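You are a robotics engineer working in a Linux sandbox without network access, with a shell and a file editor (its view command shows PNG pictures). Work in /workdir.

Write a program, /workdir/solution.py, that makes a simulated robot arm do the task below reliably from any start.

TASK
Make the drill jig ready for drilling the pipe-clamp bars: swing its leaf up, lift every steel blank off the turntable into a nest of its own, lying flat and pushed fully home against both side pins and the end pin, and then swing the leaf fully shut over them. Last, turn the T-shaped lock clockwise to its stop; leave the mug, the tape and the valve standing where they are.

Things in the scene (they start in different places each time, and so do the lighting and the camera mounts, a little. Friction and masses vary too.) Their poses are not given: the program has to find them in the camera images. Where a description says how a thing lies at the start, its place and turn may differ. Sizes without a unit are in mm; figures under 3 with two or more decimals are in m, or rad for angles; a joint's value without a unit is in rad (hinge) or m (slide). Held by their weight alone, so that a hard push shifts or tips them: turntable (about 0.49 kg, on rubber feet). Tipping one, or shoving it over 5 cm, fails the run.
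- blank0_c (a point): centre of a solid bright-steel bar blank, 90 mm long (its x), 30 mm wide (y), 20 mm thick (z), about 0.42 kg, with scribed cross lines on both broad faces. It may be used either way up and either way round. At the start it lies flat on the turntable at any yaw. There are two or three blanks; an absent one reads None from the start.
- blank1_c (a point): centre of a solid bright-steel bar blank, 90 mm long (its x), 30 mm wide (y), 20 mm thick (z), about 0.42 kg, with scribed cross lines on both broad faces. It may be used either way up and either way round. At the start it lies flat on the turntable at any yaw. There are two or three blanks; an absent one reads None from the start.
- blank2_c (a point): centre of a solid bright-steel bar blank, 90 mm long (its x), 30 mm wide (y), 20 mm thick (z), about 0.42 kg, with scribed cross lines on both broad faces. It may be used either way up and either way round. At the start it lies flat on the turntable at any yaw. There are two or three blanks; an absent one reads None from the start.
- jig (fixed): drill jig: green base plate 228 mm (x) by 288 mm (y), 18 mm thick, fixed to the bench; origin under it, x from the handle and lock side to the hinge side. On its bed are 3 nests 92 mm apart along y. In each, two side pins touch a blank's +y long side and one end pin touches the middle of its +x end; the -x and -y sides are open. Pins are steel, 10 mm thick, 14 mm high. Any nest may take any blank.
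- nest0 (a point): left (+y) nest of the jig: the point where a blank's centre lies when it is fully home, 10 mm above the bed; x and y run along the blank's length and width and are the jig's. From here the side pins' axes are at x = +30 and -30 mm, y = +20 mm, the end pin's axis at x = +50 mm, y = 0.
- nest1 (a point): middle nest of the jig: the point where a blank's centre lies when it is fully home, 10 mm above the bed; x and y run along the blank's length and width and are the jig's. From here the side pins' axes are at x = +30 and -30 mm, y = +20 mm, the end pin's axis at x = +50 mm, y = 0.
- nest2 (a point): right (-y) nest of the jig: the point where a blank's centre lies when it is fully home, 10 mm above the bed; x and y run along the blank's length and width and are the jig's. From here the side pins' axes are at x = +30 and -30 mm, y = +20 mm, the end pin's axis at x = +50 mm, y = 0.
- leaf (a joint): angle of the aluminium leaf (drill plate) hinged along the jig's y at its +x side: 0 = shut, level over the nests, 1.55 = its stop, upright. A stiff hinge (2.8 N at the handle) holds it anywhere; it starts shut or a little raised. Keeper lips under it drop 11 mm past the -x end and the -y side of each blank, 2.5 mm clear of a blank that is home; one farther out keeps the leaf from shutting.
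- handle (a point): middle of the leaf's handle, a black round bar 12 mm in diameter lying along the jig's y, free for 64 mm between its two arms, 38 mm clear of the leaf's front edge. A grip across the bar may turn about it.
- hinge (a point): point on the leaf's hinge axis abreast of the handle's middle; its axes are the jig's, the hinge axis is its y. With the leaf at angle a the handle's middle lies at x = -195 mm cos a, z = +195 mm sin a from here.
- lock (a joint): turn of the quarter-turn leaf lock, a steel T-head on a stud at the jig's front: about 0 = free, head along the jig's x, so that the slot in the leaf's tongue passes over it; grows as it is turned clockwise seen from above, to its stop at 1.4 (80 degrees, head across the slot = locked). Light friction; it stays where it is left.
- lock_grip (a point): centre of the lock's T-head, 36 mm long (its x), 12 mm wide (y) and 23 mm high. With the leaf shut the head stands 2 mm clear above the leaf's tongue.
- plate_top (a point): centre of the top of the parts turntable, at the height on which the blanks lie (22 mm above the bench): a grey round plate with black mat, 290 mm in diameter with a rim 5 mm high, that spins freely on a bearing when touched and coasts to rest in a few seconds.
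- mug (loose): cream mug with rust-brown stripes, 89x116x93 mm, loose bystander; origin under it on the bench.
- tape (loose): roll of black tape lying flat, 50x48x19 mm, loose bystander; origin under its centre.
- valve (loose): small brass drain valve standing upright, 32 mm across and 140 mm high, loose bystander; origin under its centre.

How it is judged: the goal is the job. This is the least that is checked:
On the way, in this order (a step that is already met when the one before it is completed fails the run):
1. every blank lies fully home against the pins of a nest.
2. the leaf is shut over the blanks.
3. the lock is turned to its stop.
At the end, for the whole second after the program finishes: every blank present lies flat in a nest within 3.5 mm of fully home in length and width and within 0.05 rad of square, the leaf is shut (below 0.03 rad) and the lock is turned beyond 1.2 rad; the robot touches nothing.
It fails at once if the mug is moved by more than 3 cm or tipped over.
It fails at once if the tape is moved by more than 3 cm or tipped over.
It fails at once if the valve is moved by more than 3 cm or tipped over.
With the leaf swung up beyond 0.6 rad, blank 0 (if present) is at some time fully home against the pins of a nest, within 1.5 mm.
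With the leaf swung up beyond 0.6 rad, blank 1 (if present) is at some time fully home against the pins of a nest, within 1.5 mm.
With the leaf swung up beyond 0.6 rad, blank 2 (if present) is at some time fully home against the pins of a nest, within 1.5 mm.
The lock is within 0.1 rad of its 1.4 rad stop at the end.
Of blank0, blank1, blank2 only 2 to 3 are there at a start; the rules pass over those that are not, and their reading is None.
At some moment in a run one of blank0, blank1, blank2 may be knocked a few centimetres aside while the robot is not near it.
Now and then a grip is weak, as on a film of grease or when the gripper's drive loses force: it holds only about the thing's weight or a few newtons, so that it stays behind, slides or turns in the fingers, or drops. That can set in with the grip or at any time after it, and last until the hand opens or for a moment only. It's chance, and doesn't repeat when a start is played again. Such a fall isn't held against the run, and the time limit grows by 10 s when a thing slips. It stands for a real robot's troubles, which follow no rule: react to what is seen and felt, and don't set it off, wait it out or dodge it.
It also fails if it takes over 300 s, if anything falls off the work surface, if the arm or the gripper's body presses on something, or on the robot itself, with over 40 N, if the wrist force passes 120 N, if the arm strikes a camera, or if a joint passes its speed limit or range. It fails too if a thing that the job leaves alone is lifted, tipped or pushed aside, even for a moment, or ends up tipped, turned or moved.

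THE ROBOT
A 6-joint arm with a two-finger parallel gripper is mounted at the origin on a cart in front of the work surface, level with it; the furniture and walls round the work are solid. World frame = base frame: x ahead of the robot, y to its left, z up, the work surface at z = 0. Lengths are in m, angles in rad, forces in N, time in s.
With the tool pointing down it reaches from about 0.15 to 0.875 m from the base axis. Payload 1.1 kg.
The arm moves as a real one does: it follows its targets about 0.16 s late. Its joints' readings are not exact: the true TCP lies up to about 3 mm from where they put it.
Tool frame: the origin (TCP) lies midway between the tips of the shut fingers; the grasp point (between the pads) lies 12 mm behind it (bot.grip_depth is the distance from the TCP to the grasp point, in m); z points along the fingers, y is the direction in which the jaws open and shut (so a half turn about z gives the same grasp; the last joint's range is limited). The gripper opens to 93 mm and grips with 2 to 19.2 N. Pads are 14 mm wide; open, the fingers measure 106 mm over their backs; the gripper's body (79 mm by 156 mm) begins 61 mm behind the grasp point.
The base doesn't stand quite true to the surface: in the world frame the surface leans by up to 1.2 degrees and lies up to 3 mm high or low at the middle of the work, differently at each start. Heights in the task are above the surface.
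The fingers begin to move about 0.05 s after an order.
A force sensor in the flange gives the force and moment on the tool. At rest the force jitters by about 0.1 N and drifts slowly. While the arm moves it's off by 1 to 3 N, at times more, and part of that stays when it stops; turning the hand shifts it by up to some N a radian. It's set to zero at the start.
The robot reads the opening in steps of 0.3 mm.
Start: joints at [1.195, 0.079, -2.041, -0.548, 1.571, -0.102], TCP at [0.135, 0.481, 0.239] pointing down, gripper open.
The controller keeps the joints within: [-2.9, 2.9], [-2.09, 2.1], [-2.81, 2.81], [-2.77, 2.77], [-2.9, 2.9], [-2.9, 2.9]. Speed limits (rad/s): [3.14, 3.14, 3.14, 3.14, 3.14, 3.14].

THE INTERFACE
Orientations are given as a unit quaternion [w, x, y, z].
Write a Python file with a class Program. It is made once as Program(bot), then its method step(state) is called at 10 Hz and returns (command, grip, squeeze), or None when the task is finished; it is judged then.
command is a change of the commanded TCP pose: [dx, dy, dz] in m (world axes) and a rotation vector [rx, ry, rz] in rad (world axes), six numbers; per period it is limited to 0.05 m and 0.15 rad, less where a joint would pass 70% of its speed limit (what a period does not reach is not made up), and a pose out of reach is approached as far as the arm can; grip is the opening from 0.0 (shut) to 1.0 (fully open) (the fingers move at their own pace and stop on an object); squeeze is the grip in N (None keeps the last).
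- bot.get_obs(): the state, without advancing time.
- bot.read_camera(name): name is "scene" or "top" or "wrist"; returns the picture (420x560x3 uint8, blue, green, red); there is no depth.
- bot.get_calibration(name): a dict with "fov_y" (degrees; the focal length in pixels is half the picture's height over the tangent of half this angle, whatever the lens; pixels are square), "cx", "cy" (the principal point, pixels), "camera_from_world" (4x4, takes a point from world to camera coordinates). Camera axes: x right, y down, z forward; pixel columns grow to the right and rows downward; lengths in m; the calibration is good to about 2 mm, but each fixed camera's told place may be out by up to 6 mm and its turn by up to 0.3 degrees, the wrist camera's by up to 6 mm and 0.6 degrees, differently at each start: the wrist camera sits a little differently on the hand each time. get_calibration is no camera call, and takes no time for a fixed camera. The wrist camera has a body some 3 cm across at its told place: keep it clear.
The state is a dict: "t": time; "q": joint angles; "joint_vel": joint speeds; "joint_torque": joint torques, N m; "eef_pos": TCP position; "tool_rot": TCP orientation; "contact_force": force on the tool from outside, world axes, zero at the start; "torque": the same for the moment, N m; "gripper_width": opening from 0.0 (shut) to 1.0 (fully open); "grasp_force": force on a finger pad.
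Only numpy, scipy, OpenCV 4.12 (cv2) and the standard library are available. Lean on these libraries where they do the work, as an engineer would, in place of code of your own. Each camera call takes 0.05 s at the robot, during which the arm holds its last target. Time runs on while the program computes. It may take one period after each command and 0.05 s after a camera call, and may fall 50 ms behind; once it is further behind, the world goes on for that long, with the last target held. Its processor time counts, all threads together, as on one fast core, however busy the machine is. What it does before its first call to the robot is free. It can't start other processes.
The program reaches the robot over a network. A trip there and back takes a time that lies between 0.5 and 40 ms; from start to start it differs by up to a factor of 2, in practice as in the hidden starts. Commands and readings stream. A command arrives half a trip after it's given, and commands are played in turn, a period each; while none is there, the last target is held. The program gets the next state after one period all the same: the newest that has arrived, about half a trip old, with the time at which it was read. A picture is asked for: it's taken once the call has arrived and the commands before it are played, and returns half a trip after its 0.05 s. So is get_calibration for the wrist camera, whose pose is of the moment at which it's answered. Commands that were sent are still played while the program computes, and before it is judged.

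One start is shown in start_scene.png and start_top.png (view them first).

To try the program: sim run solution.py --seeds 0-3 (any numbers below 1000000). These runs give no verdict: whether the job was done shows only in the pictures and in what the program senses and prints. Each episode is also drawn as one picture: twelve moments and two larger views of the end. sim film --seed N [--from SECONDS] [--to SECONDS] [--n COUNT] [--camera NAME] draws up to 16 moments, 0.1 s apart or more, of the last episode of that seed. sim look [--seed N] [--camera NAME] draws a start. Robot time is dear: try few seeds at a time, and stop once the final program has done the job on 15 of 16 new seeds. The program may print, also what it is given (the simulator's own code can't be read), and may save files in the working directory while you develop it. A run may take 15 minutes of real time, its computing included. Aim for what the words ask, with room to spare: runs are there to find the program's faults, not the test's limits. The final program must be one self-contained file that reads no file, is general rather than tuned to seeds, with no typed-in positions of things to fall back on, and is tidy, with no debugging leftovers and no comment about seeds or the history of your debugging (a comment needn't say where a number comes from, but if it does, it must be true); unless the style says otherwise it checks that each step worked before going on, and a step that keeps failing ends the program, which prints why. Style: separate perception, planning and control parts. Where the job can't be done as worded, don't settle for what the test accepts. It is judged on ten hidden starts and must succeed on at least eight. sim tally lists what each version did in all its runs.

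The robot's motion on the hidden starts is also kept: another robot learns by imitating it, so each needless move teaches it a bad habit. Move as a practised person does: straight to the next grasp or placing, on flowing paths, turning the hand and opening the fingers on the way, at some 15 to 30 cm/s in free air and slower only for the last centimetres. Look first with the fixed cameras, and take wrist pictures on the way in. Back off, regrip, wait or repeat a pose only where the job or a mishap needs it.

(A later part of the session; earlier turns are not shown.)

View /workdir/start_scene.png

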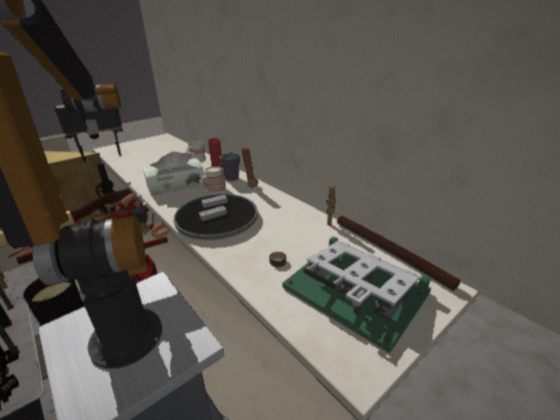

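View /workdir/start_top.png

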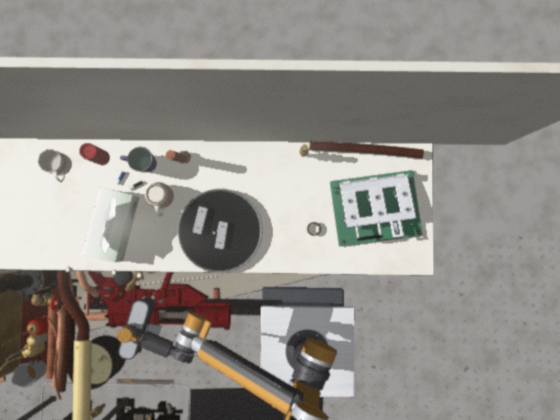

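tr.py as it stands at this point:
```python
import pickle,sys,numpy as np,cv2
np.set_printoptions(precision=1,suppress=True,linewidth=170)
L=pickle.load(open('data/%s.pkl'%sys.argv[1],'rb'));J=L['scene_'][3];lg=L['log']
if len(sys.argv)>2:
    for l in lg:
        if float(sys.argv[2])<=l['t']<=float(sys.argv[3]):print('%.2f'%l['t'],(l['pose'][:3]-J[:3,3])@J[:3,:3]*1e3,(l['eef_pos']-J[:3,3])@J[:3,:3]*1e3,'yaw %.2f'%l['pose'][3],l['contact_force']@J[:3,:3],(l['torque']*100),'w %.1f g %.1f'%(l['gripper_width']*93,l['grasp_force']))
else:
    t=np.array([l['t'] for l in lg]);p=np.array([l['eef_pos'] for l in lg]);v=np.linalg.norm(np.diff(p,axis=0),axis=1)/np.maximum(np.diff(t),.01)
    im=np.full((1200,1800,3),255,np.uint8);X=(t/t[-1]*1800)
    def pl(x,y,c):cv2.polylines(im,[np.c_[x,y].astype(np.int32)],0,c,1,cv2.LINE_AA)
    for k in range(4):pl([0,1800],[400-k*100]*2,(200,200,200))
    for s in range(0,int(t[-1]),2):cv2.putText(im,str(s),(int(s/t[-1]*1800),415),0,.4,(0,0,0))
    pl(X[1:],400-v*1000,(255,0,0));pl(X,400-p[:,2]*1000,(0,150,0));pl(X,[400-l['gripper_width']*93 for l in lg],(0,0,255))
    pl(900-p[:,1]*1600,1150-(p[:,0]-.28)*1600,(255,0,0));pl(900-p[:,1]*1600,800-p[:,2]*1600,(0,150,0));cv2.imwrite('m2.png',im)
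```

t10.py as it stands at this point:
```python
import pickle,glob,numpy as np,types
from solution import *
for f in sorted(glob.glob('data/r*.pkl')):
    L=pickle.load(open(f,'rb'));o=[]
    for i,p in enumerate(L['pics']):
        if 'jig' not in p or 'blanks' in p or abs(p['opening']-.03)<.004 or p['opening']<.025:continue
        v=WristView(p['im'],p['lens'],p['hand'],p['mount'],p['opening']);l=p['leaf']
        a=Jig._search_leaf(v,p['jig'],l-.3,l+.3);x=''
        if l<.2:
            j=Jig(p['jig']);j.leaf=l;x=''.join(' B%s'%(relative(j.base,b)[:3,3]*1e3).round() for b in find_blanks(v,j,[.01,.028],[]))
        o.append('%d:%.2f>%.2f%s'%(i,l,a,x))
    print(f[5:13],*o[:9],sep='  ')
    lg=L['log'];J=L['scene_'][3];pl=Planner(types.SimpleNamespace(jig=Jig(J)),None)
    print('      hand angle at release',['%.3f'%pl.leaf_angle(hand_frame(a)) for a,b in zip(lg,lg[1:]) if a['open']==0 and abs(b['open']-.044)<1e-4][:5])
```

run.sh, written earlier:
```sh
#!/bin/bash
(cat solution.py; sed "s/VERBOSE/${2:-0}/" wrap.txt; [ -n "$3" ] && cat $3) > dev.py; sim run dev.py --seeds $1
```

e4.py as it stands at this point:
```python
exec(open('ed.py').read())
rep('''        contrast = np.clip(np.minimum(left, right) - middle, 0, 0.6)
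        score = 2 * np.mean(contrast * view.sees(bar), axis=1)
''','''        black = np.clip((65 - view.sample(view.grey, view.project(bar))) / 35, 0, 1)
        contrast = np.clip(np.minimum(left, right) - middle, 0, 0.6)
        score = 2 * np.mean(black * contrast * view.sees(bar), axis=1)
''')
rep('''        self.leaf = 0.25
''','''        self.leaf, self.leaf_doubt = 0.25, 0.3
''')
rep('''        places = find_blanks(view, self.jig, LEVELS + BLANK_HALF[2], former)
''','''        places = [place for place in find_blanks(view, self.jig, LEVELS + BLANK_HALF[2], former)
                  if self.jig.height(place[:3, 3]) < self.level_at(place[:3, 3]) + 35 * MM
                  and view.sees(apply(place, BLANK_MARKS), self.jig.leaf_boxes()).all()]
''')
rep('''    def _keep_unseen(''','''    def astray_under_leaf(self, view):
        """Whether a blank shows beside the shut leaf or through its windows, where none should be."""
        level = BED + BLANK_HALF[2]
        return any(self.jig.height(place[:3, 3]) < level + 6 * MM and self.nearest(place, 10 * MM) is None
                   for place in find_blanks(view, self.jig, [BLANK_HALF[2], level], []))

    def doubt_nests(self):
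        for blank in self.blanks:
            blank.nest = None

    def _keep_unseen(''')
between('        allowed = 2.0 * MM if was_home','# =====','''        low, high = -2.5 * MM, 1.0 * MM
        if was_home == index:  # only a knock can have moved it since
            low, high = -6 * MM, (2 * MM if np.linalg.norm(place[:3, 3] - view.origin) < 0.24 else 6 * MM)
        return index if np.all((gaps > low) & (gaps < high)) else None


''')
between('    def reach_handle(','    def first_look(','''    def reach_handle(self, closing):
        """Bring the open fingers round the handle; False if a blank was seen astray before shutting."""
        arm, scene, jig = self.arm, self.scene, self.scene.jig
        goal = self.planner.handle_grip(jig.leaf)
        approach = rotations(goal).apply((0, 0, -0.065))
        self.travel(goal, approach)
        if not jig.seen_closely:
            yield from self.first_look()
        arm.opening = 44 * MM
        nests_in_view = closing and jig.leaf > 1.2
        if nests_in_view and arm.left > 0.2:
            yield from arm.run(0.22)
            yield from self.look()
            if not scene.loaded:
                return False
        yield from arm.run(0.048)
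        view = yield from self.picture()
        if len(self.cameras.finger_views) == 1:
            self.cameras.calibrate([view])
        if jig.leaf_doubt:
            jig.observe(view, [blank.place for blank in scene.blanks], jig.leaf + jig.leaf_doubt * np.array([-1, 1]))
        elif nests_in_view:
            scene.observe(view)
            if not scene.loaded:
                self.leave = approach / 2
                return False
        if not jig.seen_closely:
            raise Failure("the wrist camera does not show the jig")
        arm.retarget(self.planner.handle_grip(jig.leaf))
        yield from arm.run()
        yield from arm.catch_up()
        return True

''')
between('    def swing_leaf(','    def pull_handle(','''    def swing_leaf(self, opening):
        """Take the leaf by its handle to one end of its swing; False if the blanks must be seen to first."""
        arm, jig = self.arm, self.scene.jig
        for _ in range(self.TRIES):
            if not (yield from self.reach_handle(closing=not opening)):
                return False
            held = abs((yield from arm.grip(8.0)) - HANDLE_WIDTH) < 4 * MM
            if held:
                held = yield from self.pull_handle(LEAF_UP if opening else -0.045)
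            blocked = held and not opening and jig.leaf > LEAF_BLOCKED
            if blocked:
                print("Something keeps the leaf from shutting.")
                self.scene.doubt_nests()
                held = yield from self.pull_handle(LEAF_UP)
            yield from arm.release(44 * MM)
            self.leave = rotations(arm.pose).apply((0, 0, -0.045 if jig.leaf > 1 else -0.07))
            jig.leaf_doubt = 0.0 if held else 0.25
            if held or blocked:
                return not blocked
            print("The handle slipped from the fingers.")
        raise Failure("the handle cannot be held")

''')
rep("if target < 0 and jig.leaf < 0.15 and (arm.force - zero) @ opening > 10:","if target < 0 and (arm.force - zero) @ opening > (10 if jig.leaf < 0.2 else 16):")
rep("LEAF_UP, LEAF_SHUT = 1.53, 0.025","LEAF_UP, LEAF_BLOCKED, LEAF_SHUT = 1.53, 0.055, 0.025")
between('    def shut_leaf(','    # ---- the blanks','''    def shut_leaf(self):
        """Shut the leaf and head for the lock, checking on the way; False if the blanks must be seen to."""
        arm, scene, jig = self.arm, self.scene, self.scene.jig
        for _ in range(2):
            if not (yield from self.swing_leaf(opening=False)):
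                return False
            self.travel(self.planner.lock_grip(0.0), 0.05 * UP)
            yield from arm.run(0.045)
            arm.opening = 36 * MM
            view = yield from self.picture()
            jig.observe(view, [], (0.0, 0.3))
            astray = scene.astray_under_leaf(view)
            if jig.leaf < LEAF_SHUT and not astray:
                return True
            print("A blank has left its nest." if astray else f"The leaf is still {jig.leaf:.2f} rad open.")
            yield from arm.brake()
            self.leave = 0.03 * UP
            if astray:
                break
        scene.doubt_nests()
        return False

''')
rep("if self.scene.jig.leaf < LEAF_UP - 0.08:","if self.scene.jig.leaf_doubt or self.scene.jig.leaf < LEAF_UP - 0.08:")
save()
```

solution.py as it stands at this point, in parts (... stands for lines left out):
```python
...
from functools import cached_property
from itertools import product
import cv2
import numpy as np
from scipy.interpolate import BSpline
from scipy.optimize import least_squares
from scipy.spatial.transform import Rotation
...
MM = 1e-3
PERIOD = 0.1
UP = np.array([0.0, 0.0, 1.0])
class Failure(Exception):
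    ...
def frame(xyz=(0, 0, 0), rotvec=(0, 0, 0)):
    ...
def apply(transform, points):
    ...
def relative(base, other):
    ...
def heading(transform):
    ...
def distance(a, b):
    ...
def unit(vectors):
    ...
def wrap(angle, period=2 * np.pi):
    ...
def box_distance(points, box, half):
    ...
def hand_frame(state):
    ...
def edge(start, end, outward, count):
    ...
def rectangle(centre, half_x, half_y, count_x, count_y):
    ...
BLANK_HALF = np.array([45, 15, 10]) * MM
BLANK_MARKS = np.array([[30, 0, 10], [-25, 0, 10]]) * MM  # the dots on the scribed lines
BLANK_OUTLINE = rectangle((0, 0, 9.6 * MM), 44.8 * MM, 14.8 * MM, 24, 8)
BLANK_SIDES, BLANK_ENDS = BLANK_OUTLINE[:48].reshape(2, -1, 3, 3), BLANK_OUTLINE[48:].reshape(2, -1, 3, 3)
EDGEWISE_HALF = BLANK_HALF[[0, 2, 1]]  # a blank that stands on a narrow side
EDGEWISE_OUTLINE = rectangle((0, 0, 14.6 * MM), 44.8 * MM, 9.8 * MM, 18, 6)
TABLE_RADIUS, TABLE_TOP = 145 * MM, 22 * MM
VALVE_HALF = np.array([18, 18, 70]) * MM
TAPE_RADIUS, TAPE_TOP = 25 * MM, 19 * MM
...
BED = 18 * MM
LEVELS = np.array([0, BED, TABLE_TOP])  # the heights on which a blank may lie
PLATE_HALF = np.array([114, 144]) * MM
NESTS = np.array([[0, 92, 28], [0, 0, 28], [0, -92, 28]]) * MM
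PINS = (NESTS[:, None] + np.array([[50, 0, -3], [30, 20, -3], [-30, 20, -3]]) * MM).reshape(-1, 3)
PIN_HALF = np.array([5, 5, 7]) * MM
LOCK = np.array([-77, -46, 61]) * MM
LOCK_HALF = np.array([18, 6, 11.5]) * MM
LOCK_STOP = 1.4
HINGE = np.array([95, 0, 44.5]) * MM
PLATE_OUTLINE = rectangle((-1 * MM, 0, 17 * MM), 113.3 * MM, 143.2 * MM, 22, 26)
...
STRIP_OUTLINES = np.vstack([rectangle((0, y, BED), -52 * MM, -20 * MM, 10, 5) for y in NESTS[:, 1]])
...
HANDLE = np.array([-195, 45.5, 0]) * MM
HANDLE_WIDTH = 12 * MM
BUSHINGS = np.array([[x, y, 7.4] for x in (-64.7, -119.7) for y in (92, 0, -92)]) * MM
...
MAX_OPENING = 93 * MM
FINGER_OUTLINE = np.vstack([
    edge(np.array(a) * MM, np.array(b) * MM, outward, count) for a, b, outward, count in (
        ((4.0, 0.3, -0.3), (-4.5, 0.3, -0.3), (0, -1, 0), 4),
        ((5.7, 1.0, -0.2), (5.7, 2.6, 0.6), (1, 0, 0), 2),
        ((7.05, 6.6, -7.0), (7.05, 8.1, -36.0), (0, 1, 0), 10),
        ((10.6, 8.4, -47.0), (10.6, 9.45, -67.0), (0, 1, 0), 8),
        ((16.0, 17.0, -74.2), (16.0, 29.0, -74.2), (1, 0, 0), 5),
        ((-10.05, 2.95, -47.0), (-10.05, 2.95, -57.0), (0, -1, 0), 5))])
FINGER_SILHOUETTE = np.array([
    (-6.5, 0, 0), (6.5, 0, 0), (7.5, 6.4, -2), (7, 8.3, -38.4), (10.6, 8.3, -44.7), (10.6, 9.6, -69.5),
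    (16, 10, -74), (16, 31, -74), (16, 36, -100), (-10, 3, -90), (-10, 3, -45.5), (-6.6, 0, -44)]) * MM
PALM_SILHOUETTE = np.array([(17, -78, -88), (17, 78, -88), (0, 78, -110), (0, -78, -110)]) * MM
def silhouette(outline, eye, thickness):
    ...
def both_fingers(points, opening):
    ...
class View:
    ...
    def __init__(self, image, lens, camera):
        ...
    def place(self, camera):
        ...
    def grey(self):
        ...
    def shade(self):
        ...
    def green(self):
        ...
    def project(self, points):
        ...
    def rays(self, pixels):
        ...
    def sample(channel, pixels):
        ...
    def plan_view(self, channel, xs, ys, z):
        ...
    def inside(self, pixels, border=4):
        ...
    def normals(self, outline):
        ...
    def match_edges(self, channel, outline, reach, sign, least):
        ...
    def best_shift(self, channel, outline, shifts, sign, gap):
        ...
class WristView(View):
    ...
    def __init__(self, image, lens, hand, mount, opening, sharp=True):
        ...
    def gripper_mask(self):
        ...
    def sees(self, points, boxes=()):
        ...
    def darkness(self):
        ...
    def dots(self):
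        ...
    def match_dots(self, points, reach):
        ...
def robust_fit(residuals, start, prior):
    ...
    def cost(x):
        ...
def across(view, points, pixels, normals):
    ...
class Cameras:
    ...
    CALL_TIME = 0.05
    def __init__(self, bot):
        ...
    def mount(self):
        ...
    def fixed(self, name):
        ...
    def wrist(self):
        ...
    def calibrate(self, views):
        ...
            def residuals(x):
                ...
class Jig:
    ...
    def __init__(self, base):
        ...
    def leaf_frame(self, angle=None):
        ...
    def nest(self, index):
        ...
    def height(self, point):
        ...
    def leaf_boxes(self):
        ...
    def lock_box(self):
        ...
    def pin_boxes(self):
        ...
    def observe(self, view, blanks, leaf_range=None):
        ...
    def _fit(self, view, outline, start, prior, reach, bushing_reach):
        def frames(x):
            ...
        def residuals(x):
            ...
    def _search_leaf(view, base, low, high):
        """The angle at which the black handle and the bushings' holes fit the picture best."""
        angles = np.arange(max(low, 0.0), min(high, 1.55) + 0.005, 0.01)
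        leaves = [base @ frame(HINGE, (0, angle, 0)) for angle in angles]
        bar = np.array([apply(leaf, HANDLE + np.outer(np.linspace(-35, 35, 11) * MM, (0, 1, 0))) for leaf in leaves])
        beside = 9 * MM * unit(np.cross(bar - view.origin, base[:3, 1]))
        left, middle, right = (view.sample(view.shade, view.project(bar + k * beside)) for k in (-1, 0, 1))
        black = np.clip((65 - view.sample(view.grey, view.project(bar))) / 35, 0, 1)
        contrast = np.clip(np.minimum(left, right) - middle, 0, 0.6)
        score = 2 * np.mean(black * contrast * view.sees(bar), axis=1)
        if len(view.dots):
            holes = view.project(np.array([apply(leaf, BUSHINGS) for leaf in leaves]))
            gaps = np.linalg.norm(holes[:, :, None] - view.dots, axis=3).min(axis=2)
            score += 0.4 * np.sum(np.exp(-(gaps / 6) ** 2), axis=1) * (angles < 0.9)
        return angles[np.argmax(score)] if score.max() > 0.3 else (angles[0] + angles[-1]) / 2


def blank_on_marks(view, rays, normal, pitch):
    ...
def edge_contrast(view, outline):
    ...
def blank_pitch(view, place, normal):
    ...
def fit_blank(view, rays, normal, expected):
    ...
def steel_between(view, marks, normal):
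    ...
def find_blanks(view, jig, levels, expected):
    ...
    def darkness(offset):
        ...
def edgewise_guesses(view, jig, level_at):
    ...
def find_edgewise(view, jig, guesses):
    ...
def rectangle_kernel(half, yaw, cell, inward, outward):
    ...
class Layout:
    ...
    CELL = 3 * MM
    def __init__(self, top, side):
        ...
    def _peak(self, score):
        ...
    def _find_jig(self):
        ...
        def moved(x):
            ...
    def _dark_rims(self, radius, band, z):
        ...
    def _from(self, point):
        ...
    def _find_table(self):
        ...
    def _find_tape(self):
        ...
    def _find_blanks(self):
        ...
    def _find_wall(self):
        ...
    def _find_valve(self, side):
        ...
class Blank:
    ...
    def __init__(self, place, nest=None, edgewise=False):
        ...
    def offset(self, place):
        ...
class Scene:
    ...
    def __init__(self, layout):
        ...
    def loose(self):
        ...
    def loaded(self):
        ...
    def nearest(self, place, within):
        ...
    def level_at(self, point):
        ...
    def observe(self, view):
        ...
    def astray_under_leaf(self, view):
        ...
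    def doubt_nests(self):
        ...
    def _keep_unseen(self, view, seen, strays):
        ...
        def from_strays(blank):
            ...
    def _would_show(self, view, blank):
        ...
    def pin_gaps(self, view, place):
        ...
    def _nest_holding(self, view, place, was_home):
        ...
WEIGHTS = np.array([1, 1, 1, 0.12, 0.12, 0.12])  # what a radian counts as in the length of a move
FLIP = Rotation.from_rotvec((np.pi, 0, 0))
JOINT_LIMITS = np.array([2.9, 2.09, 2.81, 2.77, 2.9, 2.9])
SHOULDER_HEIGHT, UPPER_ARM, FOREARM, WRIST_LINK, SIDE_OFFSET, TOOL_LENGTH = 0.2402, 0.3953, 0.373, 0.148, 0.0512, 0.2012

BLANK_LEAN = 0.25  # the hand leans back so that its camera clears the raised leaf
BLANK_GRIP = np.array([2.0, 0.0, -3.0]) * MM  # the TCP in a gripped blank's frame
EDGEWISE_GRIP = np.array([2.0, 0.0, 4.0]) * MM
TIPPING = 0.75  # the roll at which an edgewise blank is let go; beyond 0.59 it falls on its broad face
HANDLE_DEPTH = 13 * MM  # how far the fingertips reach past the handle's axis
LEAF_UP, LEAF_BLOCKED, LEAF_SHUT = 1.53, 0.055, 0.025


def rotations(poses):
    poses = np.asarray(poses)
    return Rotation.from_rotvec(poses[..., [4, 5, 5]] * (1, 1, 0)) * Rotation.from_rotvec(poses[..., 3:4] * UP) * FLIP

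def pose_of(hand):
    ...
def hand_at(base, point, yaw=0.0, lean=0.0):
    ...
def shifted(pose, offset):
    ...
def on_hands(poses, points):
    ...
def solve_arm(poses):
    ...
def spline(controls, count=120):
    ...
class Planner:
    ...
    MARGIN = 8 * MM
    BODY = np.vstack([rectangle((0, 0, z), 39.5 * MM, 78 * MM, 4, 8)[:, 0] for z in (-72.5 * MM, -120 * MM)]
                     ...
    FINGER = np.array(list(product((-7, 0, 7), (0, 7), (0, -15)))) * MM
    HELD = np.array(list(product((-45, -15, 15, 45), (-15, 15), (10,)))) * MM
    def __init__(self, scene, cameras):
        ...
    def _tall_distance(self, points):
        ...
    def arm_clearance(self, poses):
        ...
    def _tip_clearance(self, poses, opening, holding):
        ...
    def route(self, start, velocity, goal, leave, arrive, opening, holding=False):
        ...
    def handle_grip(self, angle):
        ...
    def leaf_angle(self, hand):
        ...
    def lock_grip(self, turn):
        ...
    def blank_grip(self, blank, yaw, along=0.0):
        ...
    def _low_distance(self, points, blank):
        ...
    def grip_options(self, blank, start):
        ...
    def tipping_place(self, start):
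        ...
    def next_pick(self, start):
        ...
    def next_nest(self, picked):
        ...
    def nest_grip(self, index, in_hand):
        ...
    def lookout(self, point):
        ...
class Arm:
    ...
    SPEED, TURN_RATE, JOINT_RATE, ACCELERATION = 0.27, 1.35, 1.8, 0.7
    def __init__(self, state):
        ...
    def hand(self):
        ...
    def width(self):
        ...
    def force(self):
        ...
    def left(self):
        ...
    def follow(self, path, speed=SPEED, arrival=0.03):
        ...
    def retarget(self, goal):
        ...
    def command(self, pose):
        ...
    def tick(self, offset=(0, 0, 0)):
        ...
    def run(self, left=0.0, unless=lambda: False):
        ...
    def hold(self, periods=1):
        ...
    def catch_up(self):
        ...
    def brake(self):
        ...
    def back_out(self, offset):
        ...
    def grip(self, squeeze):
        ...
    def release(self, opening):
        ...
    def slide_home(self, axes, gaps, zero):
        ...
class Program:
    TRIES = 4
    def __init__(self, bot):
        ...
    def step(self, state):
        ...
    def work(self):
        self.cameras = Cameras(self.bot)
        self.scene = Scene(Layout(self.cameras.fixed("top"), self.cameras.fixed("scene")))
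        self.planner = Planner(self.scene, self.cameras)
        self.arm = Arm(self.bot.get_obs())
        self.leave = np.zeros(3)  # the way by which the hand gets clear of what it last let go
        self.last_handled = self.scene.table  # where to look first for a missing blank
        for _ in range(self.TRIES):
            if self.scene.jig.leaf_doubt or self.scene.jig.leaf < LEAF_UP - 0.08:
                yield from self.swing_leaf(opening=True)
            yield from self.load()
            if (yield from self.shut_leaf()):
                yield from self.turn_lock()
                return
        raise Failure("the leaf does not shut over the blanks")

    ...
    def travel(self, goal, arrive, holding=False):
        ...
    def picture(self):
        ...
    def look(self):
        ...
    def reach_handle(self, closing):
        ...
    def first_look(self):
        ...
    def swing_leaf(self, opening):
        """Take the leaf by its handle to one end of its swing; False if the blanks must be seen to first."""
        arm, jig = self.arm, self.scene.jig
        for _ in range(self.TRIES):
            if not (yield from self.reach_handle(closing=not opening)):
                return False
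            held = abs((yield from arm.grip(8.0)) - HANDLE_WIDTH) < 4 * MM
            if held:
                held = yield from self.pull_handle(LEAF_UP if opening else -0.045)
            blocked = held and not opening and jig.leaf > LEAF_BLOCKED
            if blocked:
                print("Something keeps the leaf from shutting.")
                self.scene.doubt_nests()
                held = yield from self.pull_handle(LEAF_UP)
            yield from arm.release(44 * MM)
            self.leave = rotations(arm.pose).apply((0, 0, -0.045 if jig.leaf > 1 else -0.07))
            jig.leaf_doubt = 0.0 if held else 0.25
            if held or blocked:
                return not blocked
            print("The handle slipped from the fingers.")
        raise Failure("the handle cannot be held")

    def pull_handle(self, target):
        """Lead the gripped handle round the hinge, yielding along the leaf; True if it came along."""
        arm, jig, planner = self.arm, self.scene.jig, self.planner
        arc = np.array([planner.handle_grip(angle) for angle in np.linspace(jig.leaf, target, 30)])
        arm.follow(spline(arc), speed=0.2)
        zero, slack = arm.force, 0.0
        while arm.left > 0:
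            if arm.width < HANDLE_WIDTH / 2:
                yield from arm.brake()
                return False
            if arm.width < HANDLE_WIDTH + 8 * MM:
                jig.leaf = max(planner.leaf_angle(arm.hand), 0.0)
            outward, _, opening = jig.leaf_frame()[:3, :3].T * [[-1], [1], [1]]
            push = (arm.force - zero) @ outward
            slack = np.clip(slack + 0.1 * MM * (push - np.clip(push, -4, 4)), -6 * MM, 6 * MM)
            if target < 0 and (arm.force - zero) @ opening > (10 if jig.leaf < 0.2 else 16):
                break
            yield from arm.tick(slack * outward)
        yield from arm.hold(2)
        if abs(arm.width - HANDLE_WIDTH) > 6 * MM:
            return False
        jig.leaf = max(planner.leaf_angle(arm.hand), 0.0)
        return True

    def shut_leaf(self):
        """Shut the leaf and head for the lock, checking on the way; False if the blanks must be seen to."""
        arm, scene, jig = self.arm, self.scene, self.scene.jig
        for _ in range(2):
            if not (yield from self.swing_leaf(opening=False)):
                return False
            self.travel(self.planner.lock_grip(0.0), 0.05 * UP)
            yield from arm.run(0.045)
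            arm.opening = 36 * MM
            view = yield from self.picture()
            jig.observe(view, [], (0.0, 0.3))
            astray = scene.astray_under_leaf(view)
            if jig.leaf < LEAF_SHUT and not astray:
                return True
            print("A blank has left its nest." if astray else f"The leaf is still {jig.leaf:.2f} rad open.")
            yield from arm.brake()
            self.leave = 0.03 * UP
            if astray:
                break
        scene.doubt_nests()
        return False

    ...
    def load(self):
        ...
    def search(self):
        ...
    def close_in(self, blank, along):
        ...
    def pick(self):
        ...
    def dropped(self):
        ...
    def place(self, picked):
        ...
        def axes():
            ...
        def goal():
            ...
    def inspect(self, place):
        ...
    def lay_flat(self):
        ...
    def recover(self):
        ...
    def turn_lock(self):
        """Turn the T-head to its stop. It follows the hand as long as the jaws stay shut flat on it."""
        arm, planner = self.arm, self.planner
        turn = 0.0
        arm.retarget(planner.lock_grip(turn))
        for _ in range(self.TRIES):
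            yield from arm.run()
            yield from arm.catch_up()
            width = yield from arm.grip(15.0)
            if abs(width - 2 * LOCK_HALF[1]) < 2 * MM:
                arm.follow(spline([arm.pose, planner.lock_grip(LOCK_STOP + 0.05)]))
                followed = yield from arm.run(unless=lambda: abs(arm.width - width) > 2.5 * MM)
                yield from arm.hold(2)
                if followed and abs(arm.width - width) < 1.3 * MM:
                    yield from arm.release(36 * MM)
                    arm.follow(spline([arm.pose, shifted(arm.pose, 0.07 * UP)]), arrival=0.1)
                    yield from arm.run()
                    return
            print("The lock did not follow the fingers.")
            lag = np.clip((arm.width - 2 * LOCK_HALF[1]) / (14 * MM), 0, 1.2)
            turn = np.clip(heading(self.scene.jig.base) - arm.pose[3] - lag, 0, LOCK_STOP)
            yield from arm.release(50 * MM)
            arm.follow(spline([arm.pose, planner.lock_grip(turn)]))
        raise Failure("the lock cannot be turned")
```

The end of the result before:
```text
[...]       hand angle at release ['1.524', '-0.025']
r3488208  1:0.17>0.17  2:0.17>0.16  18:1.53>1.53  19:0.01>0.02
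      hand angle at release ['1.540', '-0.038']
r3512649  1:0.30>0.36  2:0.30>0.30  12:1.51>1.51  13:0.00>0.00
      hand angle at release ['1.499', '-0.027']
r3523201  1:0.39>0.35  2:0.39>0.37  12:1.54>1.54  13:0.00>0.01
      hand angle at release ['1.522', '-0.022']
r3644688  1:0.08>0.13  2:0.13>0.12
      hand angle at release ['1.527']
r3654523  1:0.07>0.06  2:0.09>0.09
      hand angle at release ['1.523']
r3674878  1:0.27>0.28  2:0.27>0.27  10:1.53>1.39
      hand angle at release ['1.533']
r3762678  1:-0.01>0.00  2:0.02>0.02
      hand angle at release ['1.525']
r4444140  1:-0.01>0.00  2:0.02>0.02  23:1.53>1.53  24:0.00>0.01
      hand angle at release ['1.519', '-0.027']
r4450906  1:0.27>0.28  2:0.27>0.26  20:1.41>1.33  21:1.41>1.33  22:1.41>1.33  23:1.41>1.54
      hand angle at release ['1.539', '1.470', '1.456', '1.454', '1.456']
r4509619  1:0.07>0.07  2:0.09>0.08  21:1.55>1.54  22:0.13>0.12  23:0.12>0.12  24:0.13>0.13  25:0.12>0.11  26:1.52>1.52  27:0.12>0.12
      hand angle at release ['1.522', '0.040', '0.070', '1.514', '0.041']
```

```bash
cd /workdir && cat > t11.py <<'E'
import pickle,glob,numpy as np,types
from solution import *
np.set_printoptions(precision=0,suppress=True,linewidth=200)
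for r,i,As in (('r3462947',12,(1.52,1.39)),('r3674878',10,(1.53,1.39)),('r4450906',21,(1.54,1.33)),('r3060350',2,(.25,)),('r3479123',21,(1.54,)),('r3479123',22,(0,)),('r3488208',2,(.17,)),('r3523201',2,(.38,))):
    p=pickle.load(open('data/%s.pkl'%r,'rb'))['pics'][i];v=WristView(p['im'],p['lens'],p['hand'],p['mount'],p['opening']);base=p['jig']
    for a in As:
        bar=apply(base@frame(HINGE,(0,a,0)),HANDLE+np.outer(np.linspace(-35,35,11)*MM,(0,1,0)));b=9*MM*unit(np.cross(bar-v.origin,base[:3,1]))
        print(r,i,a,v.sees(bar).sum(),*[v.sample(v.grey,v.project(bar+k*b))[::2] for k in(-1,0,1)])
E
python3 t11.py; python3 tr.py r4509619 39.5 41.3
```

```text
r3462947 12 1.52 11 [231.  79. 231. 230. 229. 231.] [43. 42. 54. 55. 65. 71.] [ 40. 235. 232. 232. 232. 231.]
r3462947 12 1.39 11 [ 80.  47.  86.  88. 231. 145.] [234.  98.  89. 128. 230.  62.] [188. 195. 108. 115. 109. 113.]
r3674878 10 1.53 0 [56. 56. 56. 56. 56. 63.] [56. 56. 56. 56. 56. 56.] [56. 56. 56. 56. 56. 56.]
r3674878 10 1.39 0 [56. 56. 56. 56. 56. 82.] [56. 56. 56. 56. 56. 56.] [56. 56. 56. 56. 56. 56.]
r4450906 21 1.54 11 [52. 74. 55. 62. 70. 68.] [41. 45. 44. 44. 43. 42.] [31. 32. 88. 92. 94. 89.]
r4450906 21 1.33 11 [81. 77. 79. 81. 83. 81.] [ 91.  48.  81.  79. 226. 222.] [228.  53.  77.  81. 229. 235.]
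r3060350 2 0.25 8 [24. 73. 73. 76. 75. 34.] [25. 27. 24. 19. 12. 12.] [129.  65.  74.  20.  18.  19.]
r3479123 21 1.54 11 [224.  95. 145. 219. 220. 175.] [57. 57. 56. 56. 48. 47.] [ 36. 143. 141. 143. 143. 143.]
r3479123 22 0 11 [189. 206. 209. 207. 208. 207.] [48. 51. 50. 42. 40. 38.] [166.  92.  92.  90.  60.  79.]
r3488208 2 0.17 11 [78. 80. 77. 80. 82. 82.] [29. 32. 26. 25. 26. 28.] [199.  48.  53.  49.  51. 127.]
r3523201 2 0.38 11 [44. 52. 53. 96. 52. 57.] [34. 31. 40. 43. 29. 26.] [126.  75.  54.  98.  52.  77.]
39.56 [-83.2  48.8 105.6] [-52.3  47.6 154.9] yaw 1.60 [-2.7 -5.4  4.8] [-83.9  24.5 -10.6] w 11.6 g 8.0
39.66 [-90.   48.8  86.8] [-64.6  47.4 138.1] yaw 1.60 [-5.1 -6.4  4.4] [-102.9   59.4  -11.2] w 11.6 g 8.0
39.76 [-94.5  48.9  68.9] [-75.2  47.1 120.1] yaw 1.60 [-6.1 -8.   4.6] [-114.5   80.3  -15.2] w 11.6 g 8.0
39.86 [-96.8  48.9  55. ] [-83.8  46.9 101.3] yaw 1.60 [-7.3 -7.6  3.2] [-122.5   85.7  -14.8] w 11.6 g 8.0
39.96 [-97.8  48.9  44.5] [-90.3  46.6  82.6] yaw 1.60 [-6.6 -8.1  2.9] [-122.4   75.6  -13.1] w 11.6 g 8.0
40.06 [-98.2  49.   36.4] [-94.4  46.4  66.2] yaw 1.60 [-4.6 -8.2  1.1] [-121.7   62.1  -12.3] w 11.6 g 8.0
40.16 [-98.3  49.   30.4] [-96.6  46.3  53.1] yaw 1.60 [-5.5 -8.1  1.1] [-123.7   54.3  -11. ] w 11.6 g 8.0
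40.26 [-98.3  49.   30.4] [-96.3  47.9  45.3] yaw 1.60 [-4.3 -3.9 10.8] [-50.2  21.   -2.9] w 11.1 g 7.0
40.36 [-98.3  49.   30.4] [-95.3  49.2  39.4] yaw 1.60 [-5.  -3.3 15.5] [-36.7  20.5  -1.6] w 10.8 g 8.0
40.46 [-98.3  49.   30.4] [-94.8  49.6  36.2] yaw 1.60 [-4.2 -2.6 15.7] [-29.3   7.1  -0.1] w 10.8 g 8.0
40.56 [-98.3  49.   30.4] [-95.8  49.6  34.4] yaw 1.60 [-3.  -1.1 -0.6] [-2.7 15.   5.4] w 14.3 g 0.0
40.66 [-98.8  49.   33.9] [-96.9  49.2  32.4] yaw 1.60 [-1.5 -0.9 -0.4] [-0.7  5.6  5.1] w 36.5 g 0.0
40.76 [-100.4   48.9   44.3] [-97.3  49.3  31.9] yaw 1.60 [-1.4 -1.1 -0.5] [-0.4  6.7  4.7] w 43.0 g 0.0
40.86 [-102.9   48.9   61.6] [-98.5  49.2  32.2] yaw 1.60 [-1.1 -0.8 -1. ] [0.7 6.7 4.8] w 43.8 g 0.0
40.96 [-106.1   48.2   84.8] [-100.    49.1   38. ] yaw 1.59 [-1.2 -1.3 -1.5] [-0.9  6.6  3.6] w 44.1 g 0.0
41.06 [-105.7   41.4   98.4] [-101.7   49.2   50.6] yaw 1.47 [-1.2 -0.7 -1. ] [-0.6  6.3  4.4] w 44.1 g 0.0
41.16 [-103.1   33.6  100.7] [-104.    48.9   69.4] yaw 1.34 [-1.  -1.7 -1.5] [0.1 7.3 6. ] w 44.1 g 0.0
41.26 [-100.4   25.8  101.3] [-105.    46.7   88.3] yaw 1.21 [-2.2 -1.3 -0.7] [-1.1  8.7  3.4] w 44.1 g 0.0
```

```bash
cd /workdir && cat > e5.py <<'E'
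exec(open('ed.py').read())
between("        black = np.clip((65","        if len(view.dots):\n            holes","""        contrast = np.clip(left - middle, -0.3, 0.4) + np.clip(right - middle, -0.3, 0.4)
        darkness = np.median(middle) - middle - 2 * np.abs(middle - np.median(middle, axis=1, keepdims=True))
        score = np.mean((contrast + 0.6 * darkness) * view.sees(bar), axis=1)
""")
between("            blocked = held and not opening","            print(\"The handle slipped","""            yield from arm.release(44 * MM)
            self.leave = rotations(arm.pose).apply((0, 0, -0.045 if opening else -0.07))
            jig.leaf_doubt = 0.0 if held else 0.25
            if held:
                return True
""")
rep("LEAF_UP, LEAF_BLOCKED, LEAF_SHUT = 1.53, 0.055, 0.025","LEAF_UP, LEAF_SHUT = 1.53, 0.025")
rep("""        yield from arm.hold(2)
        if abs(arm.width - HANDLE_WIDTH) > 6 * MM:""","""        yield from arm.hold(2)
        self.leaf_pressed = abs((arm.force - zero) @ jig.leaf_frame()[:3, 2]) > 7
        if abs(arm.width - HANDLE_WIDTH) > 6 * MM:""")
rep("            if astray:\n                break","            if astray or self.leaf_pressed:\n                break")
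rep("""        self.last_handled = self.scene.table  #""","""        self.leaf_pressed = False  # whether the last swing of the leaf ended against something
        self.last_handled = self.scene.table  #""")
save()
E
python3 e5.py; python3 t10.py | grep -v hand
```

```text
r3060350  1:0.24>0.27  2:0.25>0.24  18:1.53>1.51  19:0.00>0.00
r3242062  1:0.30>0.31  2:0.30>0.29  16:1.53>1.53  17:0.01>0.00
r3245375  1:0.04>0.01  2:0.06>0.05  24:1.52>1.52  25:0.00>0.00
r3283068  1:0.36>0.33  2:0.41>0.39
r3286361  1:0.17>0.18  2:0.17>0.17  3:0.18>0.18  31:1.54>1.54  32:0.01>0.02
r3462947  1:0.40>0.37  2:0.40>0.39  12:1.52>1.51  13:0.00>0.00
r3479123  1:0.27>0.30  2:0.28>0.28  21:1.55>1.53  22:0.00>0.00
r3482906  1:0.34>0.38  2:0.34>0.33  16:1.53>1.52  17:0.00>0.00
r3488208  1:0.17>0.17  2:0.17>0.17  18:1.53>1.53  19:0.01>0.02
r3512649  1:0.30>0.36  2:0.30>0.30  12:1.51>1.51  13:0.00>0.00
r3523201  1:0.39>0.35  2:0.39>0.38  12:1.54>1.53  13:0.00>0.00
r3644688  1:0.08>0.16  2:0.13>0.13
r3654523  1:0.07>0.12  2:0.09>0.09
r3674878  1:0.27>0.25  2:0.27>0.27  10:1.53>1.39
r3762678  1:-0.01>0.00  2:0.02>0.02
r4444140  1:-0.01>0.00  2:0.02>0.01  23:1.53>1.53  24:0.00>0.01
r4450906  1:0.27>0.28  2:0.27>0.26  20:1.41>1.55  21:1.41>1.54  22:1.41>1.54  23:1.41>1.54
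r4509619  1:0.07>0.13  2:0.09>0.08  21:1.55>1.54  22:0.13>0.12  23:0.12>0.12  24:0.13>0.13  25:0.12>0.13  26:1.52>1.51  27:0.12>0.12
```

```bash
cd /workdir && ./run.sh 100,101,103 0 inj2.txt
```

```text
seed 100: ran (45.71 s, 0.48 s of it while the program computed)
  peaks (forces smoothed over 0.04 s; joint_speed as a share of its limit): {'wrist_N': 26.47, 'joint_speed': 0.52}
  printed:
      8.9  pic 3 known 2 / 2
      9.3  pic 4 (-223 364 30.3 y-1.72) (-116 415 30.0 y2.09) known 2 / 2
     11.7 INJECT drop at 140.16569920402011
    The blank slipped from the fingers.
     12.9  pic 5 known 1 / 2
     14.2  pic 6 known 1 / 2
     15.4  pic 7 (-54 182 9.4 y2.71) known 2 / 2
     15.4 search 2.5s None
     16.1  pic 8 (-51 184 11.5 y2.69) known 2 / 2
     16.7  pic 9 (-53 183 12.1 y2.71) known 2 / 2
     21.4  pic 11 n0[0.06 0.   0.01] known 2 / 2
     22.8  pic 12 known 2 / 2
     23.1  pic 13 (-111 414 25.0 y2.08) known 2 / 2
     25.3 INJECT drop at 158.12641293674096
    The blank slipped from the fingers.
     26.5  pic 14 n0[-0.02 -0.11 -0.16] known 1 / 2
     27.7  pic 15 n0[0.03 0.07 0.12] (-61 184 10.9 y2.77) known 2 / 2
     27.7 search 1.3s None
     28.4  pic 16 n0[ 0.09  0.23 -0.57] known 2 / 2
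     28.8  pic 17 (-61 185 11.7 y2.77) n0[-0.38 -0.15 -0.16] known 2 / 2
     34.0  pic 19 n0[ 0.18 -0.81 -0.98] n1[ 0.16 -0.22 -0.21] known 2 / 2
     34.8  pic 20 n0[ 0.66 -1.02 -0.06] known 2 / 2
     35.6  pic 21 n0[ 0.5  -0.34 -0.59] known 2 / 2
     44.4 turn_lock 3.5s None
    r4722824 cpu [0.07 0.07 0.08 0.7 ] mount [-0.63 -4.88  0.18 -2.1  -0.36 -5.36] leaf 0.007
seed 101: ran (67.38 s, 0.42 s of it while the program computed)
  peaks (forces smoothed over 0.04 s; joint_speed as a share of its limit): {'wrist_N': 24.25, 'joint_speed': 0.56}
  printed:
      8.4  pic 3 (-78 -312 34.0 y-0.65) known 2 / 2
      8.9  pic 4 (-77 -312 35.3 y-0.65) (-120 -431 35.1 y0.28) known 2 / 2
     11.3 INJECT drop at 154.89562188271034
    The blank slipped from the fingers.
     12.4  pic 5 (-30 -106 33.0 y0.17) known 2 / 2
     12.8  pic 6 known 2 / 2
     13.5  pic 7 (-46 -109 33.0 y-2.97) known 2 / 2
    A blank stood on its narrow side.
     18.1  pic 8 (-81 -314 35.4 y-0.64) (-158 -341 35.8 y0.73) known 2 / 2
     18.7  pic 9 (-81 -313 35.7 y-0.64) (-158 -341 36.8 y0.73) known 2 / 2
     20.9 INJECT drop at 139.35991122086853
    The blank slipped from the fingers.
     22.5  pic 10 (-27 -200 10.4 y0.23) known 2 / 2
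     23.1  pic 11 known 2 / 2
     23.6  pic 12 (-27 -201 10.1 y0.23) known 2 / 2
     28.1  pic 14 n2[-0.14  0.11  0.15] known 2 / 2
     29.1  pic 15 n2[-2.28 -0.44 -0.45] (-82 -312 34.0 y-0.64) known 2 / 2
     29.6  pic 16 (-82 -312 34.5 y-0.64) known 2 / 2
     34.7  pic 18 n2[-0.04  0.23  0.28] n1[-0.05  0.    0.12] known 2 / 2
     35.5  pic 19 n1[0.   0.21 0.25] known 2 / 2
     36.2  pic 20 n1[0.06 0.2  0.19] known 2 / 2
    The leaf is still 0.13 rad open.
     48.5  pic 23 n1[-0.05  0.16  0.09] known 2 / 2
     49.1  pic 24 n1[-0.04  0.07 -0.  ] known 2 / 2
     49.6  pic 25 (-39 -109 27.8 y0.00) n1[-0.19  0.14  0.19] known 2 / 2
     50.1  pic 26 n1[-0.11  0.14  0.04] known 2 / 2
     50.6  pic 27 n1[-0.08  0.13  0.09] known 2 / 2
     51.2  pic 28 n1[ 0.01 -0.02 -0.04] (-39 -109 28.6 y0.00) known 2 / 2
     55.6  pic 30 n2[-0.14 -0.09  0.01] n1[-0.17  0.06  0.01] known 2 / 2
     56.3  pic 31 n2[0.06 0.36 0.21] n1[-0.04  0.27 -0.02] known 2 / 2
     57.2  pic 32 n1[-0.12 -0.09  0.02] n2[-0.37 -0.49 -0.11] known 2 / 2
     66.1 turn_lock 3.6s None
    r4738815 cpu [0.06 0.07 0.07 0.62] mount [-1.15 -3.41  1.31  3.78 -1.08  5.2 ] leaf 0.002
seed 103: ran (34.05 s, 0.46 s of it while the program computed)
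  peaks (forces smoothed over 0.04 s; joint_speed as a share of its limit): {'wrist_N': 22.92, 'joint_speed': 0.57}
  printed:
      8.2  pic 3 known 3 / 3
      8.6  pic 4 (-96 -370 35.7 y-2.15) (-109 -259 35.0 y-0.03) known 3 / 3
     10.3 INJECT drop at 159.78110207910728
    The blank slipped from the fingers.
     11.5  pic 5 known 2 / 3
     12.6  pic 6 (-82 -157 15.0 y-3.09) known 3 / 3
     12.6 search 1.2s None
     13.8  pic 7 (-96 -370 34.8 y-2.16) (-80 -159 15.0 y-3.10) known 3 / 3
     14.2  pic 8 (-211 -342 35.3 y0.68) (-95 -371 35.3 y-2.16) known 3 / 3
     16.3 INJECT drop at 152.24915141793045
    The blank slipped from the fingers.
     17.4  pic 9 known 2 / 3
     18.7  pic 10 (-137 -189 26.9 y1.25) (-84 -157 15.0 y-3.09) known 3 / 3
     18.7 search 1.3s None
     19.9  pic 11 (-136 -188 29.9 y1.25) (-84 -155 15.0 y-3.09) known 3 / 3
     20.3  pic 12 (-135 -188 32.5 y1.24) (-85 -156 15.0 y-3.09) known 3 / 3
     25.4  pic 14 n0[0.26 0.3  0.45] known 3 / 3
     27.1  pic 15 (-71 -187 15.0 y2.78) known 3 / 3
     27.6  pic 16 (-94 -371 36.3 y-2.22) (-69 -186 15.0 y-0.35) known 3 / 3
     32.7  pic 18 n2[ 0.05  0.07 -0.04] known 3 / 3
    Stopped: no blank can be gripped without a collision.
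    r4696079 cpu [0.07 0.08 0.08 0.67] mount [-3.78 -2.94 -1.05  1.84 -0.4  -3.36] leaf 1.514
seed 100 drawn, picture: /workdir/pics/film_34_100.png
seed 101 drawn, picture: /workdir/pics/film_34_101.png
seed 103 drawn, picture: /workdir/pics/film_34_103.png
3 run
```

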